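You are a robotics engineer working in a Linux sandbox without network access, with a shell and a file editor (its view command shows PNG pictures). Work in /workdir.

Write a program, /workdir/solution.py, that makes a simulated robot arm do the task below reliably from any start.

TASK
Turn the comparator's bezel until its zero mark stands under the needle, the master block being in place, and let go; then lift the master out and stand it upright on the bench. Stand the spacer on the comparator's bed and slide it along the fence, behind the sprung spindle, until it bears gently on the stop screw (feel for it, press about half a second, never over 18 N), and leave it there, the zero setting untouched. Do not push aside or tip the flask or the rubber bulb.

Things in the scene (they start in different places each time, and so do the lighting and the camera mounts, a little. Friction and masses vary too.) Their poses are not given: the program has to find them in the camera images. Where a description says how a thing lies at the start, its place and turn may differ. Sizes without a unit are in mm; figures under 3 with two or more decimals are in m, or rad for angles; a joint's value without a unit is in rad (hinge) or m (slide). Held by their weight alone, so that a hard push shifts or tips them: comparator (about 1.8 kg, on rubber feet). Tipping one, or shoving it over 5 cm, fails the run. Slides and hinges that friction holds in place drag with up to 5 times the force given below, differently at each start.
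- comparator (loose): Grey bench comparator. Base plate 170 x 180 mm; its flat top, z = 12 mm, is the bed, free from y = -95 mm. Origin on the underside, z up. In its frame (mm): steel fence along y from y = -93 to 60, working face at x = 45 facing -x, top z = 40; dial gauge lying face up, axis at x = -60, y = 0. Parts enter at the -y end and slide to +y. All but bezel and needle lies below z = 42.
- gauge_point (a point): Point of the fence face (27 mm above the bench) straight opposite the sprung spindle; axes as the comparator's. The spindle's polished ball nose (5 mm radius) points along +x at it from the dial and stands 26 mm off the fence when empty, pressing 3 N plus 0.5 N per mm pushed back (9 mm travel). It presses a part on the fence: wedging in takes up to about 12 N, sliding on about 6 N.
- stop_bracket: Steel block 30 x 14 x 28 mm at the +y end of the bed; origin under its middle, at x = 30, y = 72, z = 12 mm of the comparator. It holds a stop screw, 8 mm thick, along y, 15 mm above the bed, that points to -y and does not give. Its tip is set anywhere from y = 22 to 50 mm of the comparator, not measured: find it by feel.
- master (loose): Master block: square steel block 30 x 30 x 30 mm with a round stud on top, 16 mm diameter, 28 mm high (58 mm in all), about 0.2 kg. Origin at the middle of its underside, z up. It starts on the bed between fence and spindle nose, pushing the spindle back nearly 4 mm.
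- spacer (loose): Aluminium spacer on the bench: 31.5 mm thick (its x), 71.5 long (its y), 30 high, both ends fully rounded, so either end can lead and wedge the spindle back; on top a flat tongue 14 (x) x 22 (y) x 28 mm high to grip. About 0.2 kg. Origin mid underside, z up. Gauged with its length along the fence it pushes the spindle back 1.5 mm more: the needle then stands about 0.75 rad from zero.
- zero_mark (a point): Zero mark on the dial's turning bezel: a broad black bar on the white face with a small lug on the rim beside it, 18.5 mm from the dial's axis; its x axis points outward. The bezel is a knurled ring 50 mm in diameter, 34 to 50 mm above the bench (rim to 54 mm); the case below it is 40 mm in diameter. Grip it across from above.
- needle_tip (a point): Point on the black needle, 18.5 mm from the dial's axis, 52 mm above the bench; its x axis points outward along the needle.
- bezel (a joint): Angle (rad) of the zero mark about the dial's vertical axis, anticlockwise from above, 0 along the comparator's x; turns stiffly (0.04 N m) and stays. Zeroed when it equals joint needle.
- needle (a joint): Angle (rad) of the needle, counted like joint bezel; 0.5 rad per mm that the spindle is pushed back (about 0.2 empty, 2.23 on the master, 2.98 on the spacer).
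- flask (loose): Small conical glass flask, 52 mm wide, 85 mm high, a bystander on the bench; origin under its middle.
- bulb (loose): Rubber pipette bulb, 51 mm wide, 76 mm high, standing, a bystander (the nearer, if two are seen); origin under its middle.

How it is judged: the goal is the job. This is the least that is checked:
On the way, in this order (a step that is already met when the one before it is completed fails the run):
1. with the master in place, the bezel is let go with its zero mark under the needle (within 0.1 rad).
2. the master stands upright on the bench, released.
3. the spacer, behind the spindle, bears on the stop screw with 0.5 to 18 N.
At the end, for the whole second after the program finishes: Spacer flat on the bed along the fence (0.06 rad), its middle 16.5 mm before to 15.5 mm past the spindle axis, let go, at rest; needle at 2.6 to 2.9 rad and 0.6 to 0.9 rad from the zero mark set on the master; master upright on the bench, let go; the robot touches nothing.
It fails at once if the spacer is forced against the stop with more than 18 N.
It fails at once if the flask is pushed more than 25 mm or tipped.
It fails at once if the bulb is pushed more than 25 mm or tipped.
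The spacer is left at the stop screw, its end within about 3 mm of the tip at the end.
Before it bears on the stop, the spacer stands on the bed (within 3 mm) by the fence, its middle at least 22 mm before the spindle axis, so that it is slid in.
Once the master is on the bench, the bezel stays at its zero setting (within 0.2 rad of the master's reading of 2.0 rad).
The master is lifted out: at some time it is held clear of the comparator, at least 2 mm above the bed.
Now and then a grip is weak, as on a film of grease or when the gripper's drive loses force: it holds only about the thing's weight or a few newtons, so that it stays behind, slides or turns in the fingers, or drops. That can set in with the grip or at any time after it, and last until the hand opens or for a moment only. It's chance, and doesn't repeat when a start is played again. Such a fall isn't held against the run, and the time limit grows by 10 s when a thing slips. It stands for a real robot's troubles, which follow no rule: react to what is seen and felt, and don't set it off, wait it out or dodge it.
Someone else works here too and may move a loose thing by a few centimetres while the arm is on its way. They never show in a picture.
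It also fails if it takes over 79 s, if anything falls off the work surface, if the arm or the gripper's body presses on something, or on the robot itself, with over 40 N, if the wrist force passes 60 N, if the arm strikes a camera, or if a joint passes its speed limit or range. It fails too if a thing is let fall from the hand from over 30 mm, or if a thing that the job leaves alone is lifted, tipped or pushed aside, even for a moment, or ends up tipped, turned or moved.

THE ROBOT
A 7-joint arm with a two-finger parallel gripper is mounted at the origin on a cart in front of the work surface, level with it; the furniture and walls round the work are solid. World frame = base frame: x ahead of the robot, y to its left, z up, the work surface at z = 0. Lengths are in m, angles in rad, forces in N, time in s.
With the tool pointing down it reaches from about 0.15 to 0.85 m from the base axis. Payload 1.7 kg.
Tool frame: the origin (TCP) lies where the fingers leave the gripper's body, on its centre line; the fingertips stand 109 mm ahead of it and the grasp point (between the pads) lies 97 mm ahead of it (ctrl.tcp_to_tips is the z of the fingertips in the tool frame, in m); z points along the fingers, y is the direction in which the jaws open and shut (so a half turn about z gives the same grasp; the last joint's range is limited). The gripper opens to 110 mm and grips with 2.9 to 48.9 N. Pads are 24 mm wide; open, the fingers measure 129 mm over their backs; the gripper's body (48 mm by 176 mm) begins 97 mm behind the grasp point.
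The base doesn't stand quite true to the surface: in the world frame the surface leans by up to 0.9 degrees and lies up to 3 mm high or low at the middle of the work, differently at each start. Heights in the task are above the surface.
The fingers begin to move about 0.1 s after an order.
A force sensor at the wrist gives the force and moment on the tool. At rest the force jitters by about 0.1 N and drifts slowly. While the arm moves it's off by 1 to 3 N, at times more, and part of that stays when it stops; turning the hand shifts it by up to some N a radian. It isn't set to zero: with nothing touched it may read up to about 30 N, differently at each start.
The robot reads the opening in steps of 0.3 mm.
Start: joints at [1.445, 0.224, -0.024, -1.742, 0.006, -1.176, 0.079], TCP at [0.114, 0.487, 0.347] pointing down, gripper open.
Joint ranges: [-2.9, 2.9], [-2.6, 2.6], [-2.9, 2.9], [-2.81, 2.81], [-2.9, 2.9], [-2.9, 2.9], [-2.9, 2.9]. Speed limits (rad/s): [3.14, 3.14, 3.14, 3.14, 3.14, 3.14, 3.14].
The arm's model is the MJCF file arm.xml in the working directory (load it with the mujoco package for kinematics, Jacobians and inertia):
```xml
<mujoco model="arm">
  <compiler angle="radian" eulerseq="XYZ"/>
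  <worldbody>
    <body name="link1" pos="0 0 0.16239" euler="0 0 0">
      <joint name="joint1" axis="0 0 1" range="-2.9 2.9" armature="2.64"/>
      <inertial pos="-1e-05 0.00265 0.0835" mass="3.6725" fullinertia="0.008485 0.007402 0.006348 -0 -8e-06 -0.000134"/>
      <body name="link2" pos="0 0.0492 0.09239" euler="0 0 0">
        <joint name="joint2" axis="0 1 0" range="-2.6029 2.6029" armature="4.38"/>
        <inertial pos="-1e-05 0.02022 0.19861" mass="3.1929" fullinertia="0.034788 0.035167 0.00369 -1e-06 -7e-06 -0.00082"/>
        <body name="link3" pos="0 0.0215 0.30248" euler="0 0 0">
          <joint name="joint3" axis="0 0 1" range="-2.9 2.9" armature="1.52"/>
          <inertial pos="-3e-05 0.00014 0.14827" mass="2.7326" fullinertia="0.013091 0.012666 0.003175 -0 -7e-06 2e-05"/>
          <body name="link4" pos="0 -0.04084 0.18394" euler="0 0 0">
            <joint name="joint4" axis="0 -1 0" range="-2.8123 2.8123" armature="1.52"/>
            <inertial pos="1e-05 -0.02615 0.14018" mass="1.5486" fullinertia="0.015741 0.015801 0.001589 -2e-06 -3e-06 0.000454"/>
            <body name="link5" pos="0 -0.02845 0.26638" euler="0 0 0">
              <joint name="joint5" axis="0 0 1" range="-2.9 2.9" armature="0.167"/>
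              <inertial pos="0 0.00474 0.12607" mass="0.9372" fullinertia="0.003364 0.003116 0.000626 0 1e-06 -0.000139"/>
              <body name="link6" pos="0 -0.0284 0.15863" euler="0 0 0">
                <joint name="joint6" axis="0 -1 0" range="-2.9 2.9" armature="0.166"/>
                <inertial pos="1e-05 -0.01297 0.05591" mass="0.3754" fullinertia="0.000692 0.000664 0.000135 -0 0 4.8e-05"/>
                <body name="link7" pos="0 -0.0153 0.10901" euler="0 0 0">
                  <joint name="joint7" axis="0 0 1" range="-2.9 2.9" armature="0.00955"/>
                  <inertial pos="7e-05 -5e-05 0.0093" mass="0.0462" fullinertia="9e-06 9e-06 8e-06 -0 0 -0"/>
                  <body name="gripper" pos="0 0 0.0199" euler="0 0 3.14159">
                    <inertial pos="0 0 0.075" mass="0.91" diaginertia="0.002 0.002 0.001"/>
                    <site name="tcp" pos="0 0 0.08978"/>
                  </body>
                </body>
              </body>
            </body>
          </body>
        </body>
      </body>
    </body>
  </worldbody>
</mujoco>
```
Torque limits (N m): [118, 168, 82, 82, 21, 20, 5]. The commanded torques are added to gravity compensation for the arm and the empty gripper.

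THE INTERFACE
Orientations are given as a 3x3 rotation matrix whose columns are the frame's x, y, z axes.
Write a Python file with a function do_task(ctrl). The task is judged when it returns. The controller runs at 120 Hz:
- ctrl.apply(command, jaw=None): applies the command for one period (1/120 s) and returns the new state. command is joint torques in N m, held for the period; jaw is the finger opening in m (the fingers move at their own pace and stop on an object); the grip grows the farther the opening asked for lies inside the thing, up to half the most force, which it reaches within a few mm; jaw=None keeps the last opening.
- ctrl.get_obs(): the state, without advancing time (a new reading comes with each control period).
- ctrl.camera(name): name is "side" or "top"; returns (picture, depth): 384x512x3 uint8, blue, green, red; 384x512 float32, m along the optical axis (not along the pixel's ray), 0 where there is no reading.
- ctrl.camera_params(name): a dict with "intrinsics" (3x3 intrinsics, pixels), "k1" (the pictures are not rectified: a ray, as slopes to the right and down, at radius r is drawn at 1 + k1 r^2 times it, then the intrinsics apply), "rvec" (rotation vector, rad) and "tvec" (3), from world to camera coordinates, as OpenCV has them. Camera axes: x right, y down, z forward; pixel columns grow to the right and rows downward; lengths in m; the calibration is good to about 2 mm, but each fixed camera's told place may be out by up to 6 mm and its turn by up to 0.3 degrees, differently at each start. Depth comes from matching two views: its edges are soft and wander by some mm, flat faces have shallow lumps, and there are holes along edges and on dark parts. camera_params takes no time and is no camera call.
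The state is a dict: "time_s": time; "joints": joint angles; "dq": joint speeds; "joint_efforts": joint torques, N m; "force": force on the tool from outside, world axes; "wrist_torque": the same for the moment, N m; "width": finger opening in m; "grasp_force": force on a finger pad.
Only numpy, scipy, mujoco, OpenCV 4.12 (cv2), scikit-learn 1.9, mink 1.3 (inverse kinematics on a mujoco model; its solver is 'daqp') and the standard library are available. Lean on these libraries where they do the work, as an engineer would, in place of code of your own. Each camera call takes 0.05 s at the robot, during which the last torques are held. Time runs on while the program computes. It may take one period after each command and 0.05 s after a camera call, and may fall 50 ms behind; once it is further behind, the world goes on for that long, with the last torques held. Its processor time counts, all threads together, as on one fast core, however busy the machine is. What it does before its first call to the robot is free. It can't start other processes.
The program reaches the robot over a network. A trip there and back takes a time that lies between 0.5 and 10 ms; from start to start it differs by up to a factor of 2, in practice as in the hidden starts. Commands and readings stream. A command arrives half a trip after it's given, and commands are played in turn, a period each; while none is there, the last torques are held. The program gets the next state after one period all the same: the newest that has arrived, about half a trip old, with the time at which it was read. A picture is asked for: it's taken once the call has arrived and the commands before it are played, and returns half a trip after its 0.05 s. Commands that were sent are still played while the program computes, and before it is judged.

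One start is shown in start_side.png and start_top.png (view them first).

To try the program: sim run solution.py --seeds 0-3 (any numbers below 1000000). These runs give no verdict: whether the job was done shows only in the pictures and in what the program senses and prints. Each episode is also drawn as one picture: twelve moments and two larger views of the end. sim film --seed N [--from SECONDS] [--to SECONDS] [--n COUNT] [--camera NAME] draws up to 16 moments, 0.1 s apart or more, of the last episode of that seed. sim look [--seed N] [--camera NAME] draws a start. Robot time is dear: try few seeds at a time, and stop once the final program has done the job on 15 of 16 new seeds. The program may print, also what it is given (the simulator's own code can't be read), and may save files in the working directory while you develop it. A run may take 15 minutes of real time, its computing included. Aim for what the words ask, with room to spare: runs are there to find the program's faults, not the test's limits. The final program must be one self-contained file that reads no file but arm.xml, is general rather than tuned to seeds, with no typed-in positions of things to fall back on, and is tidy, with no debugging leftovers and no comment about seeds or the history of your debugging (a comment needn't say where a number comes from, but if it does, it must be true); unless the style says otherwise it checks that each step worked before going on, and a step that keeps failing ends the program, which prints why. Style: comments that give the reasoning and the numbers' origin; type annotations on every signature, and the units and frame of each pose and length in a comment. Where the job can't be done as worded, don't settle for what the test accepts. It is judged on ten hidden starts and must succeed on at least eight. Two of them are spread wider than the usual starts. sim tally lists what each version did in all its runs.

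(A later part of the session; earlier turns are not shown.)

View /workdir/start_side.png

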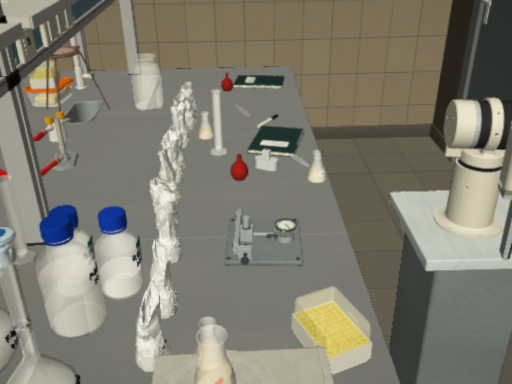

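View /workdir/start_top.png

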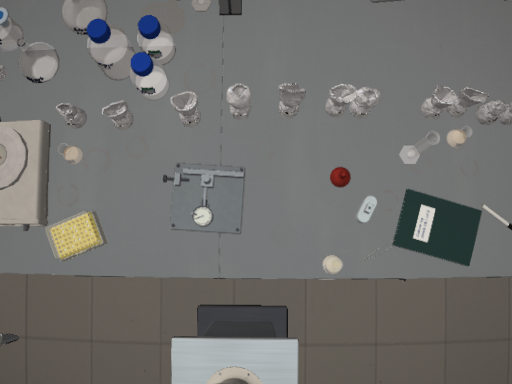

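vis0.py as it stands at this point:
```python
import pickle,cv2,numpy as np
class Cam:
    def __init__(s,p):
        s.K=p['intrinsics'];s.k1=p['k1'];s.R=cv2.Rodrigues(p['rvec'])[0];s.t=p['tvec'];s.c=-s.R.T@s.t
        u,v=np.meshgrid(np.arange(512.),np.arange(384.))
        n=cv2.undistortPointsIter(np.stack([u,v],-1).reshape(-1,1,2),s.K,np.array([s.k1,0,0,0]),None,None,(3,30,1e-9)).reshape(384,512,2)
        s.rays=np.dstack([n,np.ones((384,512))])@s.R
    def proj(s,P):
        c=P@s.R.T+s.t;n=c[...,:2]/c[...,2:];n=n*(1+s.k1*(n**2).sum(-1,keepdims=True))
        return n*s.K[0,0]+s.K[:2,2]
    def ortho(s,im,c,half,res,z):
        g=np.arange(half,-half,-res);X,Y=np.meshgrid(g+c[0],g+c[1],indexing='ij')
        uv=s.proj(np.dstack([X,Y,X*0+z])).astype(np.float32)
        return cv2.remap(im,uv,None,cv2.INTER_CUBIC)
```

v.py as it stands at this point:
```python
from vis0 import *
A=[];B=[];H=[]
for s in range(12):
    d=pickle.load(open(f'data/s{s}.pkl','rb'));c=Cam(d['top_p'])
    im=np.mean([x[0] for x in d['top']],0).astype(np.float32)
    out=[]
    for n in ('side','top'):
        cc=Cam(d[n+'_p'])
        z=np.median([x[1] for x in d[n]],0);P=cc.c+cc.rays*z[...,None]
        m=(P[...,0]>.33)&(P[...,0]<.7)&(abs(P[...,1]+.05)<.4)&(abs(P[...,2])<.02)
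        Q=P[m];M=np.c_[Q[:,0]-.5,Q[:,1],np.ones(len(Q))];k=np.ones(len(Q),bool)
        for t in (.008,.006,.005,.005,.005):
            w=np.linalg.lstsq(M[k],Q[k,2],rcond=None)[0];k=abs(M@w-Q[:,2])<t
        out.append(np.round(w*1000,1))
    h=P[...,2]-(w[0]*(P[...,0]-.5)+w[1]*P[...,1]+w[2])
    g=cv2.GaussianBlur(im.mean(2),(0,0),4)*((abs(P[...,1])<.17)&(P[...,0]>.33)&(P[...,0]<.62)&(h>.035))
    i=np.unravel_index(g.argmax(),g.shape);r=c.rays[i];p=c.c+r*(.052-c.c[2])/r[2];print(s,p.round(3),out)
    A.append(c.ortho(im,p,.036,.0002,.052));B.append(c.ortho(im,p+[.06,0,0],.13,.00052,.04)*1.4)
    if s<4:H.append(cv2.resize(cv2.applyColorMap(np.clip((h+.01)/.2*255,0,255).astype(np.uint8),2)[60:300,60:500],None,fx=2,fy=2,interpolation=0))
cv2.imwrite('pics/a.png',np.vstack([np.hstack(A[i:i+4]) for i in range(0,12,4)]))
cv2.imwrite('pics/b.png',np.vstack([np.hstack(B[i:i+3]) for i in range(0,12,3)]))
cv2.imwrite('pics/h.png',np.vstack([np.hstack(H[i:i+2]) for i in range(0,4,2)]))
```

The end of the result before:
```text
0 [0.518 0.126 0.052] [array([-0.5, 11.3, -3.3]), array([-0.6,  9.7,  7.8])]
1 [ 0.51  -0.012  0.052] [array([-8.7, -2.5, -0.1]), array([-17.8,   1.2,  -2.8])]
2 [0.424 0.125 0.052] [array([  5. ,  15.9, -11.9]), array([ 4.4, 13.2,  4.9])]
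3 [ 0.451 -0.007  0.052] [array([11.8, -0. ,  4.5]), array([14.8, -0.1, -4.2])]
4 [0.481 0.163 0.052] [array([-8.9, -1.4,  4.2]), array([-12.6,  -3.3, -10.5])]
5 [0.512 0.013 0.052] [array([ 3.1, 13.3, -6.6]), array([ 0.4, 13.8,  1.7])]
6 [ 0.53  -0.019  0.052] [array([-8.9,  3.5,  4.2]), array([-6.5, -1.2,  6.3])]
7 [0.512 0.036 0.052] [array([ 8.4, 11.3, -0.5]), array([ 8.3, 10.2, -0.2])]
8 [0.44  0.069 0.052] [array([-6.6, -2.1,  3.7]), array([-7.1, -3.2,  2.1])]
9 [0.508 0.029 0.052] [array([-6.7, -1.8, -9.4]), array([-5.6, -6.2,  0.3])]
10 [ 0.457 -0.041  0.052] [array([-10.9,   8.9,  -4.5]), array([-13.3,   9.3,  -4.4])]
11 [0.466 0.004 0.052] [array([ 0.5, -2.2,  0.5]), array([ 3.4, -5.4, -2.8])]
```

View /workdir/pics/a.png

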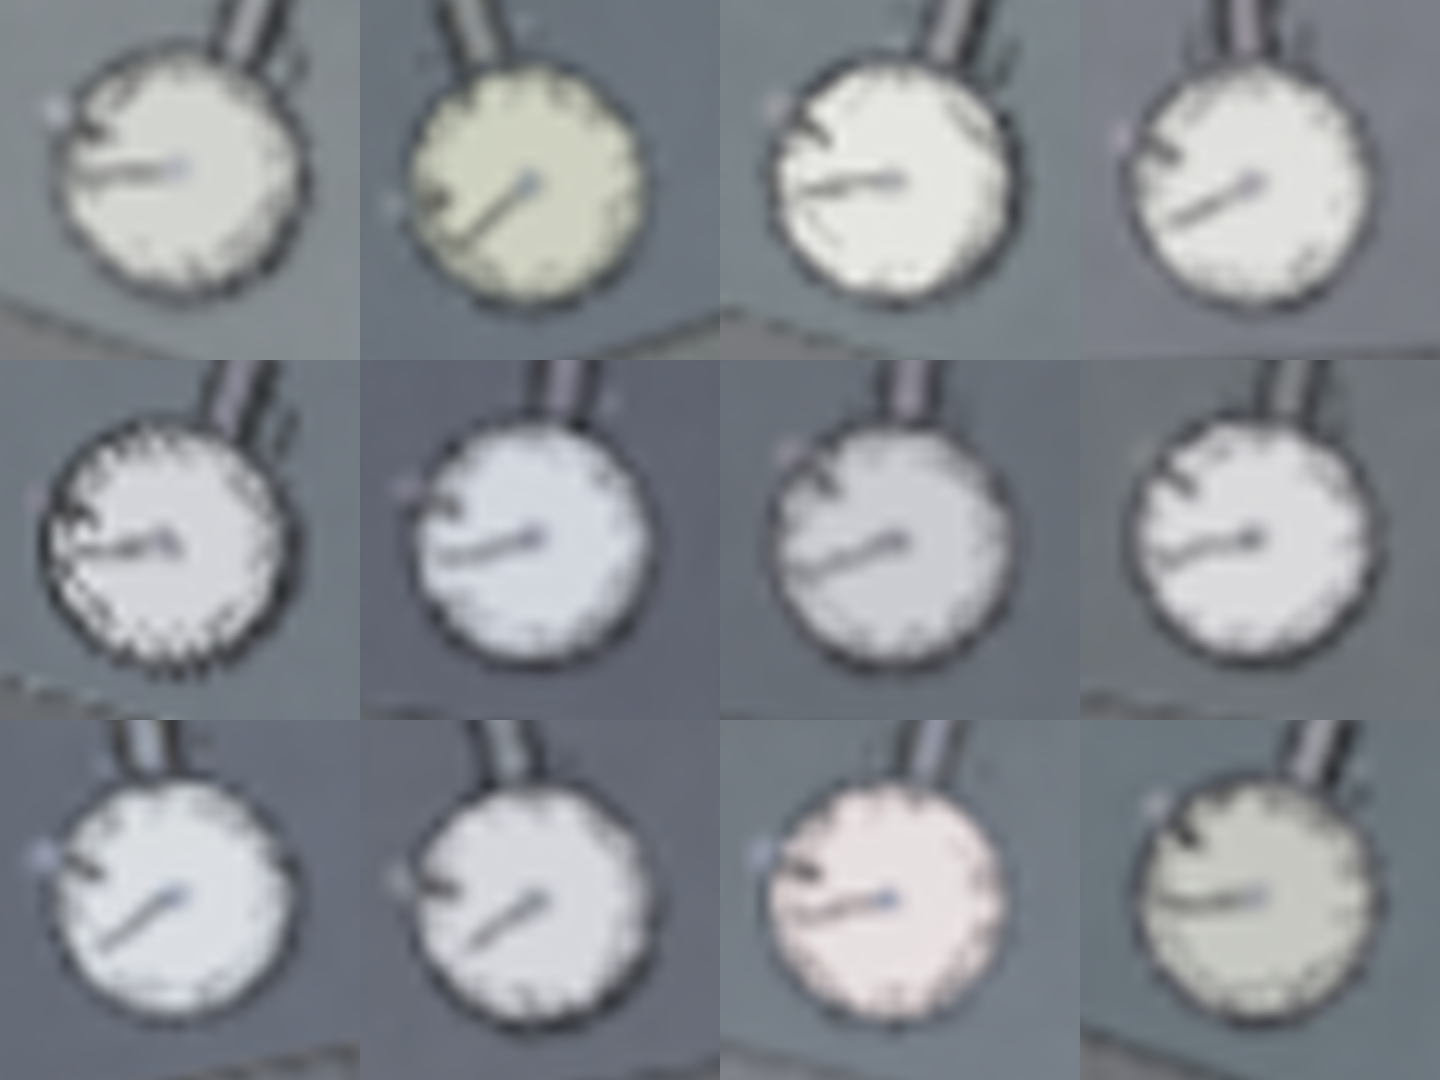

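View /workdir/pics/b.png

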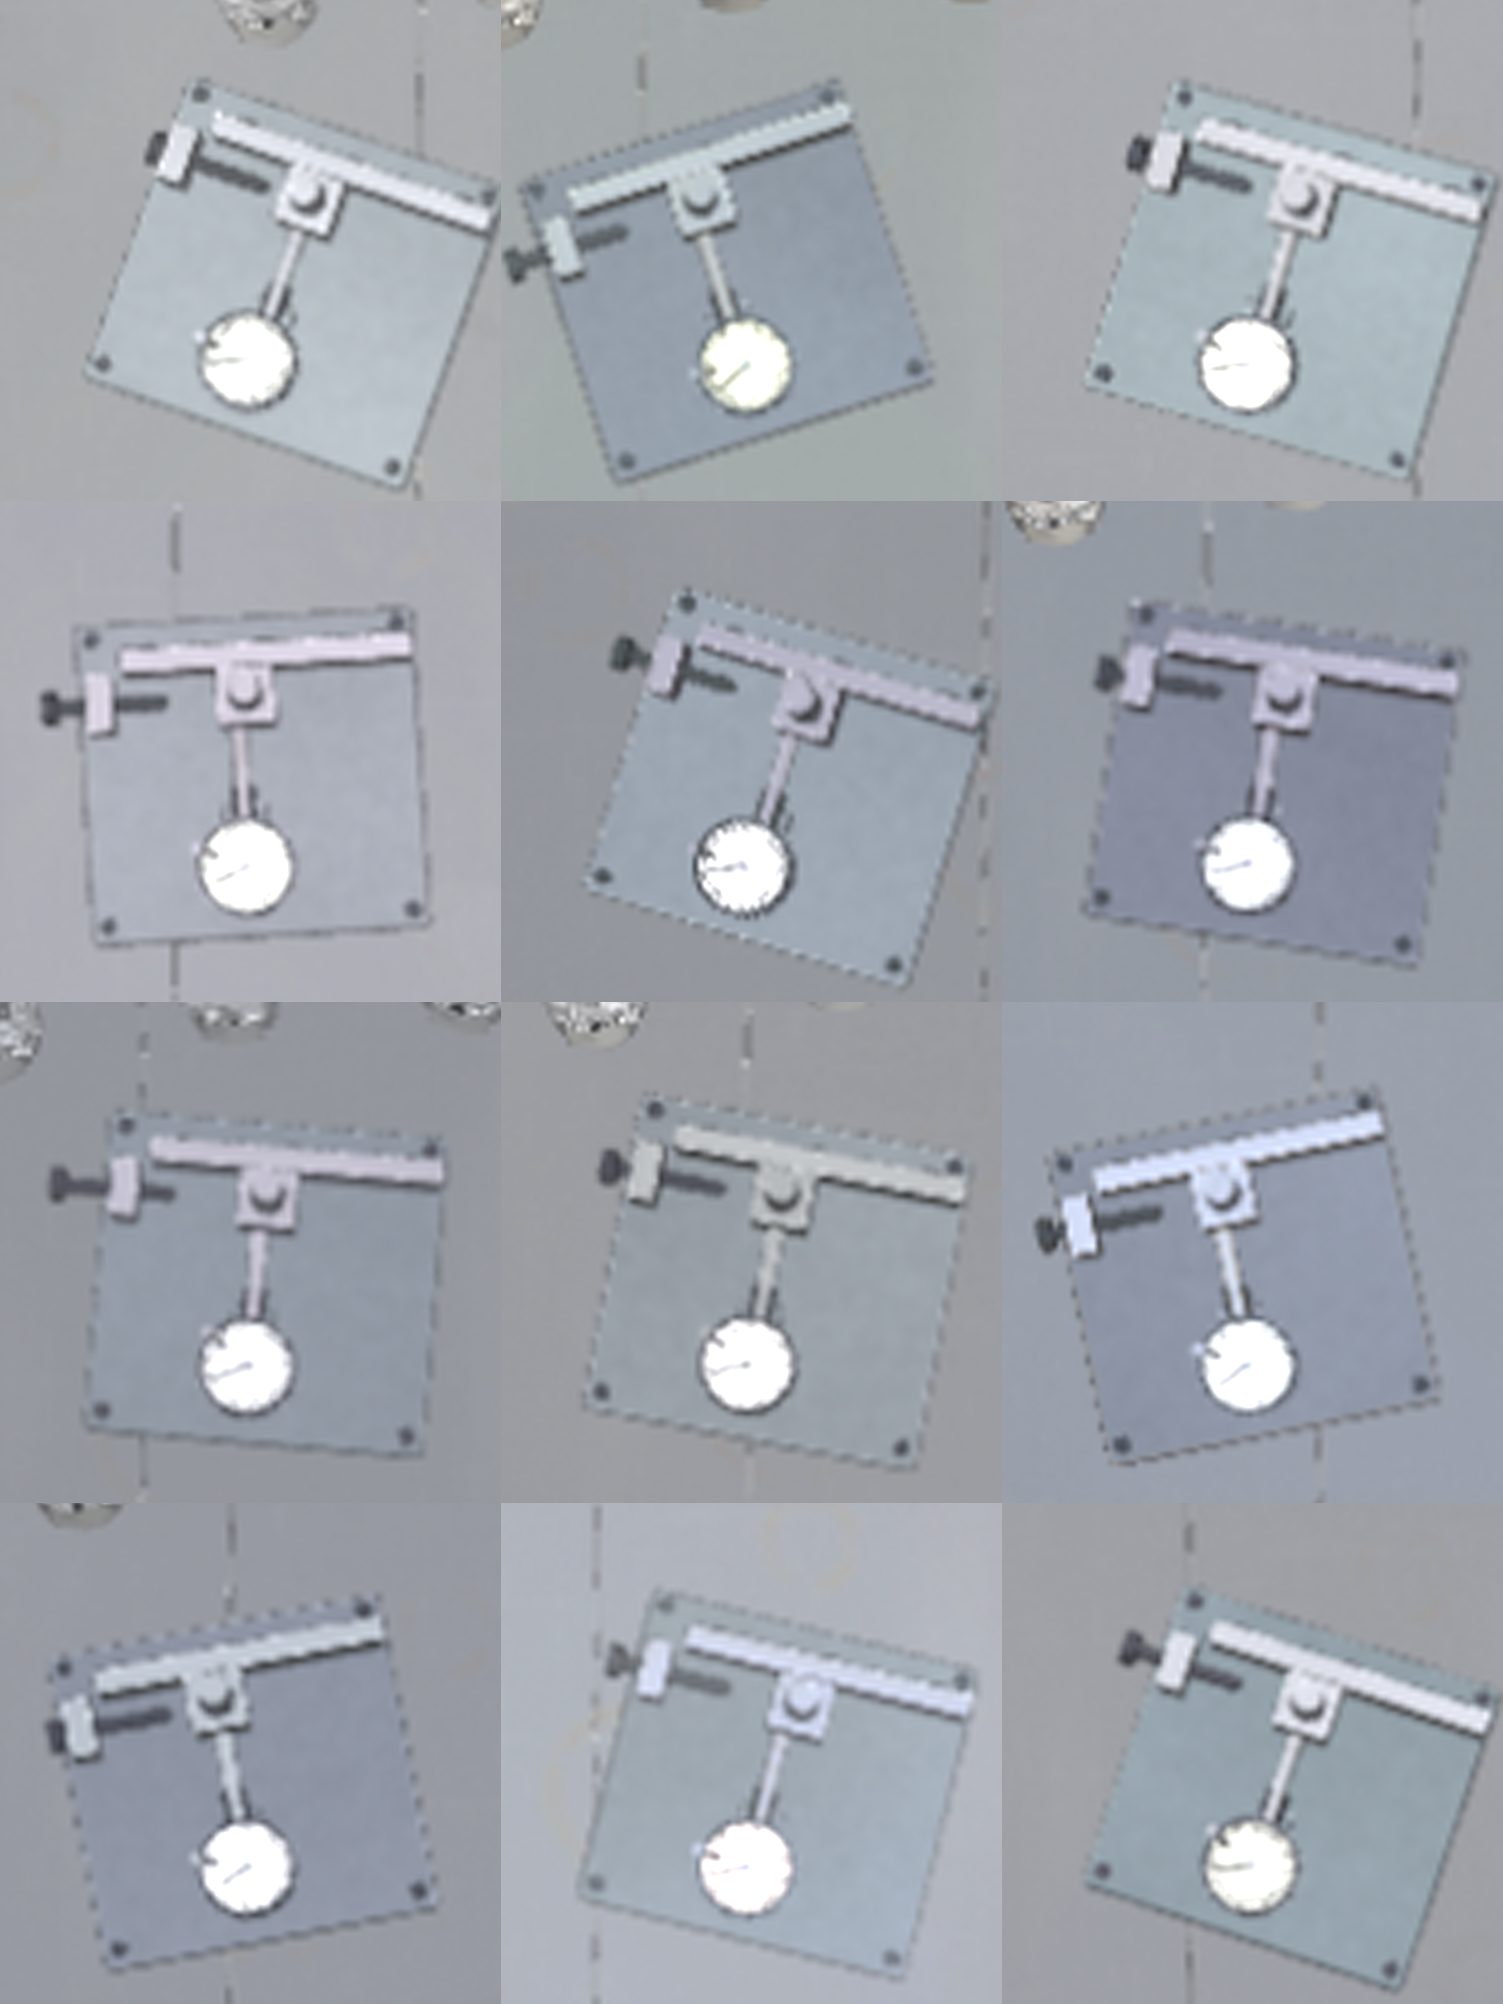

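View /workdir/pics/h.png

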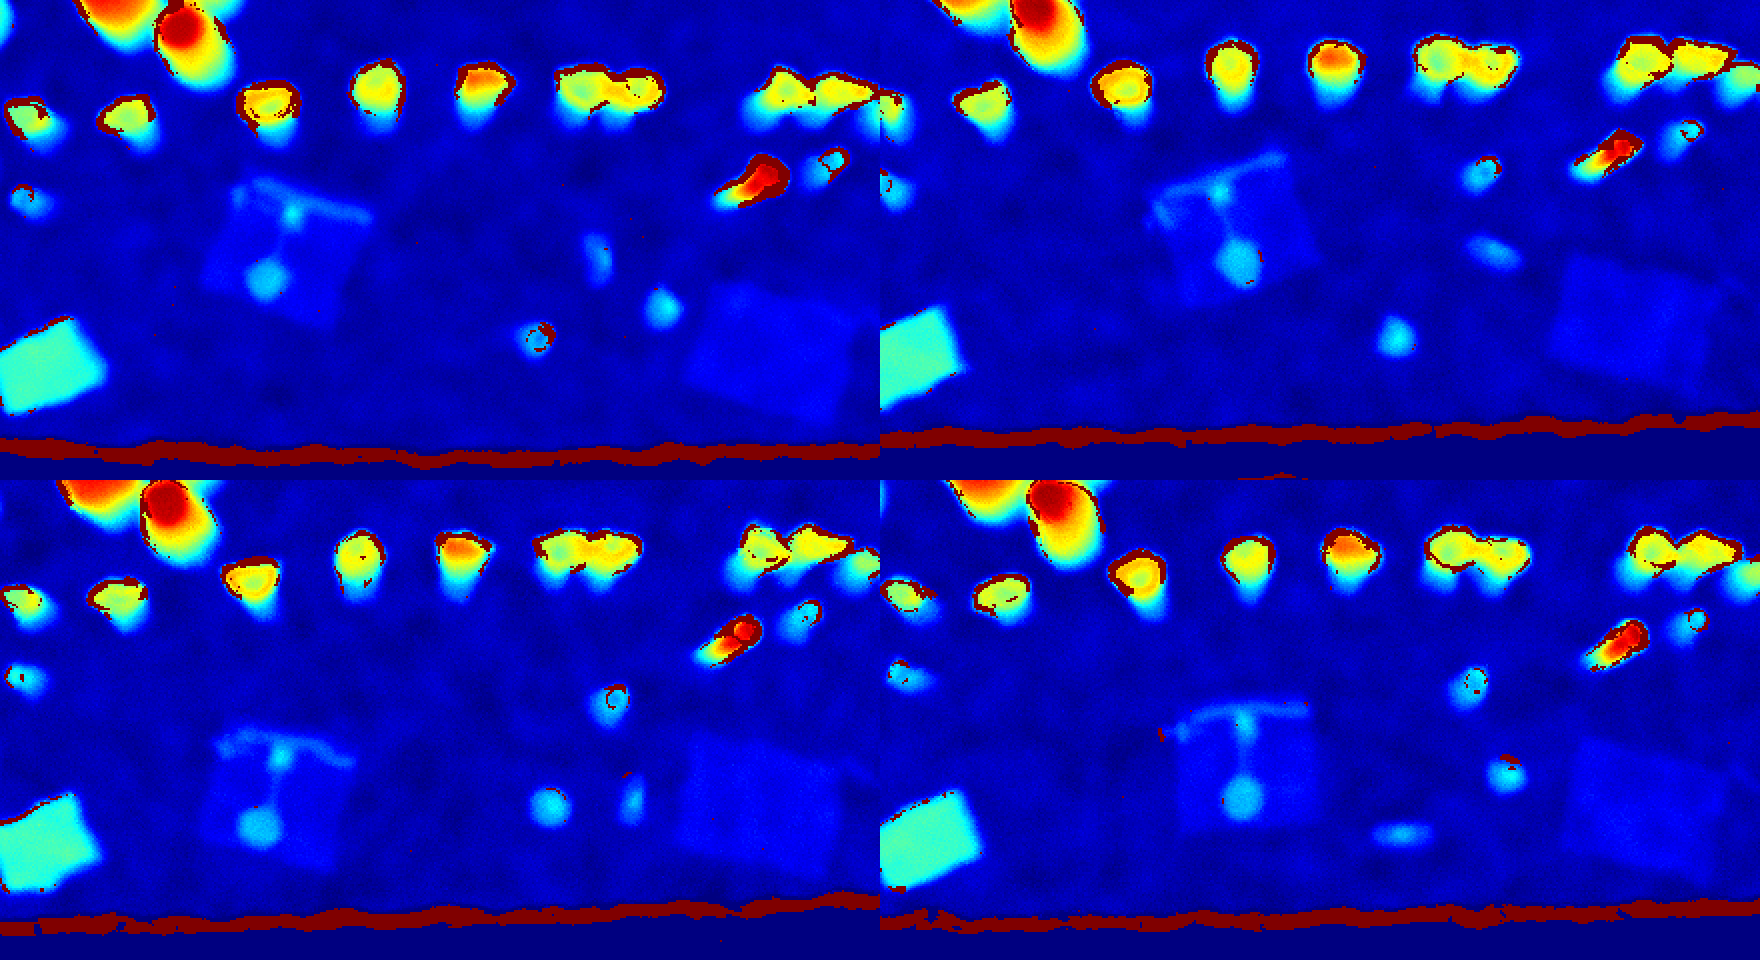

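```bash
cd /workdir; cat > vis1.py <<'E'
import pickle,cv2,numpy as np,time
from vis0 import Cam
from scipy.optimize import least_squares
from scipy.special import expit
def rot(a): return np.array([[np.cos(a),-np.sin(a)],[np.sin(a),np.cos(a)]])
def sdf(p,P):
    x,y,hx,hy,r=P[:5];a=abs(p[...,0]-x)-hx+r;b=abs(p[...,1]-y)-hy+r
    return np.hypot(np.maximum(a,0),np.maximum(b,0))+np.minimum(np.maximum(a,b),0)-r
def render(p0,s,items,soft=.8):
    cols=[np.ones(len(p0))]
    for pose,parts in items:
        R=rot(pose[2]);a=(p0-pose[:2])@R;b=s@R
        for P in parts:
            top=sdf(a+b*P[6],P)
            L=[top]
            if P[5]<P[6]: L=[np.min([top]+[sdf(a+b*z,P) for z in np.linspace(P[5],P[6],4)[:-1]],0),top]
            cols+=[expit(-l/soft) for l in L]
    free=1;out=[]
    for c in cols[::-1]: out.append(c*free);free=free*(1-c)
    return np.array(out[::-1]).T
def resid(A,I):
    return I-A@np.linalg.solve(A.T@A+1e-3*np.eye(A.shape[1]),A.T@I)
def comp(g):
    return [(g[0],-5,85,90,0,0,12)]+[(x,y,4,4,4,13,13) for x in g[1:3] for y in g[3:5]]+[(45+g[5],-16.5,g[5],76.5,0,12,40),(30,58,4,8,0,27,27),(30,72,15,7,0,12,40),(-12,0,24,3.5,0,23,30),(30,0,15,15,0,12,42),(30,0,8,8,8,42,70),(-60,0,25,25,25,34,53),(-60,0,23,23,23,52,52)]
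def load(s,n='top'):
    d=pickle.load(open(f'data/s{s}.pkl','rb'));c=Cam(d[n+'_p']);im=np.mean([x[0] for x in d[n]],0).astype(np.float32)
    sl=c.rays[...,:2]/c.rays[...,2:];p0=(c.c[:2]-sl*c.c[2])*1000
    return c,im,p0,sl
if __name__=='__main__':
    D=[(518,126,-.35),(510,-12,.33),(424,125,-.3),(451,-7,.05),(481,163,-.3),(512,13,-.15),(530,-19,-.08),(512,36,-.18),(440,69,.2),(508,29,.2),(457,-41,-.25),(466,4,-.33)]
    G=[];PO=[];AV=[]
    for s,(x,y,a) in enumerate(D):
        c,im,p0,sl=load(s);po=np.r_[np.array([x,y])+rot(a)@[60,0],a]
        m=sdf((p0+sl*12-po[:2])@rot(a),(-15,-5,95,100,0))<0
        g=np.array([-15,-92,62,-87,77,6.])
        f=lambda v:resid(render(p0[m],sl[m],[(v[:3],comp(v[3:]))]),im[m]).ravel()
        r=least_squares(f,np.r_[po,g],x_scale=[1,1,.01]+[1]*6,max_nfev=30);print(s,r.x.round(3),r.fun.std().round(2));G.append(r.x[3:]);PO.append(r.x[:3])
        gg=np.arange(120,-120,-.25);X=np.dstack(np.meshgrid(gg,gg,indexing='ij'))@rot(r.x[2]).T+r.x[:2]
        AV.append(np.hstack([cv2.remap(im,c.proj(np.dstack([X,X[...,0]*0+z])/1000).astype(np.float32),None,2) for z in (12,40)]))
    print(np.median(G,0));np.save('data/po.npy',PO);cv2.imwrite('pics/a.png',np.clip(np.mean(AV,0)*1.2,0,255).astype(np.uint8))
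E
export OMP_NUM_THREADS=1 OPENBLAS_NUM_THREADS=1; python -c "
import numpy as np;np.set_printoptions(suppress=True,linewidth=150);exec(open('vis1.py').read())"
cat > vis2.py <<'E'
from vis1 import *
np.set_printoptions(suppress=True,linewidth=170)
PO=np.load('data/po.npy');M0=[1.1,1.7,.95,1.25,1.25,1.2,.9,.9,1.25,1.45,1.2,.8]
def items(v,g):
    return [(np.r_[v[:2],0],[(0,0,25,25,25,34,54),(0,0,g[0],g[0],g[0],52,52),(0,0,g[1],g[1],g[1],51,51)]),
     (v[:3],[(g[2],0,g[3],g[4],0,51,51),(g[5],0,2.5,2.5,0,54,54)]),(v[[0,1,3]],[(g[6],0,g[6],.8,0,52,52),(0,0,2.5,2.5,2.5,53,53)])]
AV=[];SS=[]
for s in range(12):
  for n in ('top','side'):
    c,im,p0,sl=load(s,n);po=PO[s];ce=po[:2]+rot(po[2])@[-60,0]
    if n=='side':
        m=np.linalg.norm(p0+sl*52-ce,axis=2)<45;gr=im.mean(2);m&=gr>(gr[m].max()+np.median(gr[m]))/2;ce=(p0+sl*52)[m].mean(0)
        SS.append(c.ortho(im,ce/1000,.036,.0002,.052))
    m=np.linalg.norm(p0+sl*52-ce,axis=2)<31
    g=[23,18.5,18.5,4.5,2,27,10,.8]
    f=lambda v:np.r_[resid(render(p0[m],sl[m],items(v[:4],v[4:]),v[-1]),im[m]).ravel(),(v[4:]-g)*20]
    r=least_squares(f,np.r_[ce,M0[s],po[2]+2,g],x_scale=[1,1,.05,.05]+[1]*8)
    print(s,n,(r.x[:2]-ce).round(1),(r.x[2:4]-po[2]).round(3),r.x[4:].round(1),r.fun.std().round(1))
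    if n=='top':
        gg=np.arange(36,-36,-.2);X=np.dstack(np.meshgrid(gg,gg,indexing='ij'))
        AV.append(np.hstack([cv2.remap(im,c.proj(np.dstack([X@rot(a).T+r.x[:2],X[...,0]*0+52])/1000).astype(np.float32),None,2) for a in list(r.x[2:4])*2]))
cv2.imwrite('pics/b.png',np.vstack([np.mean(AV,0)]+[np.hstack(SS[i:i+4]) for i in (0,4,8)]).clip(0,255).astype(np.uint8))
E
python vis2.py
```

View /workdir/pics/a.png

View /workdir/pics/b.png

```text
0 [576.245 106.044  -0.342 -10.432 -85.346  67.15  -86.266  76.596   5.907] 9.22
1 [566.065   8.435   0.31  -10.011 -85.024  66.471 -85.042  76.55    5.919] 7.83
2 [482.097 109.695  -0.284  -9.944 -85.27   67.149 -86.128  76.411   6.188] 9.12
3 [510.003  -1.67    0.058  -9.153 -85.061  67.262 -85.961  76.238   6.286] 8.39
4 [537.107 147.828  -0.297 -10.285 -85.054  66.625 -85.538  75.883   6.135] 8.97
5 [570.833   4.67   -0.159 -10.751 -84.775  66.802 -84.765  76.736   6.195] 8.47
6 [588.476 -23.141  -0.088  -9.662 -85.108  66.758 -85.834  76.237   5.918] 6.71
7 [571.678  25.973  -0.19   -9.525 -84.76   67.138 -85.515  76.477   6.268] 7.66
8 [499.063  82.546   0.2    -9.764 -85.124  67.21  -85.919  76.114   6.046] 9.07
9 [566.121  41.654   0.189  -9.984 -84.893  66.559 -85.896  76.003   6.131] 7.94
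10 [514.67  -53.061  -0.249 -10.305 -85.293  66.629 -85.622  76.486   5.806] 7.89
11 [522.584 -14.268  -0.328  -8.975 -84.723  66.926 -85.975  75.444   6.089] 7.22
[ -9.96404211 -85.05726721  66.86369956 -85.86506018  76.32433874   6.11003432]
0 top [-0.4  0.1] [1.46  1.949] [22.1 17.5 19.   3.9  1.  26.8  9.5  0.9] 10.6
0 side [0.2 0.1] [1.482 2.001] [20.3 16.7 18.8  4.1  1.6 28.  10.2  1. ] 10.1
1 top [0.2 0.3] [1.428 2.011] [22.5 17.7 19.4  3.4  2.2 26.8  9.8  1. ] 8.4
1 side [-0.9 -0.7] [1.405 2.011] [20.5 17.3 18.5  4.5  1.3 27.8 10.1  1.3] 9.5
2 top [-0.1 -0. ] [1.293 1.998] [22.5 17.6 19.3  3.7  1.  27.1  9.9  0.8] 11.3
2 side [ 0.2 -0.3] [1.319 1.981] [20.3 16.6 19.1  4.   1.2 27.4  9.6  1. ] 11.2
3 top [-0.5  0.1] [1.148 1.978] [22.6 17.5 19.4  3.7  1.7 27.8  8.4  0.9] 9.2
3 side [-0.9 -0.2] [1.169 1.979] [20.6 17.4 18.4  4.2  0.8 27.6 10.   1.3] 8.6
4 top [0.4 0.1] [1.524 1.982] [22.9 17.5 19.6  4.1  1.  27.7  9.9  0.8] 12.3
4 side [0.  0.1] [1.536 2.017] [21.1 17.9 18.7  4.1  1.  26.9 10.4  0.9] 9.9
5 top [0.1 0.2] [1.337 1.95 ] [22.7 17.7 19.3  4.   1.6 27.   8.7  0.9] 8.5
5 side [-0.1 -0.4] [1.409 1.992] [20.5 17.6 20.5  3.5  1.2 26.8  9.5  1. ] 10.2
6 top [0.  0.3] [0.92  1.999] [22.6 17.7 19.3  4.   1.8 27.4 10.2  1. ] 7.9
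6 side [ 0.2 -0.6] [0.98  1.994] [20.9 17.9 19.6  3.4  1.5 28.1  9.9  1.2] 8.0
7 top [-0.2  0.2] [1.094 1.988] [22.6 17.7 19.5  4.3  1.2 27.2 10.   0.9] 8.7
7 side [-0.5 -0.8] [1.156 2.025] [20.9 17.2 20.3  4.1  1.3 26.6  9.6  0.9] 11.4
8 top [-0.1  0.2] [1.044 1.967] [22.6 17.3 18.8  4.1  1.5 26.2  8.1  0.8] 8.9
8 side [-0.6 -0.9] [1.062 1.985] [21.4 18.3 19.2  3.8  1.  28.9 10.   1.3] 10.6
9 top [0.1 0.4] [1.221 2.007] [22.4 18.1 19.   3.8  2.  27.   7.7  0.9] 9.1
9 side [-0.2  0.1] [1.254 2.003] [20.2 16.7 19.5  3.9  1.6 28.1  9.7  1.3] 10.9
10 top [0.2 0.1] [1.472 2.006] [22.9 17.8 19.   4.3  1.5 26.8  9.3  0.9] 9.2
10 side [0.3 0. ] [1.486 1.965] [20.8 17.1 18.5  4.7  1.4 28.3 10.8  1.3] 8.6
11 top [-0.3  0. ] [1.153 1.959] [22.7 17.4 19.8  3.7  1.1 27.   9.7  0.9] 8.9
11 side [-0.1 -0.8] [1.191 1.995] [21.  17.7 18.6  4.4  0.8 30.2 10.1  1.3] 8.6
```

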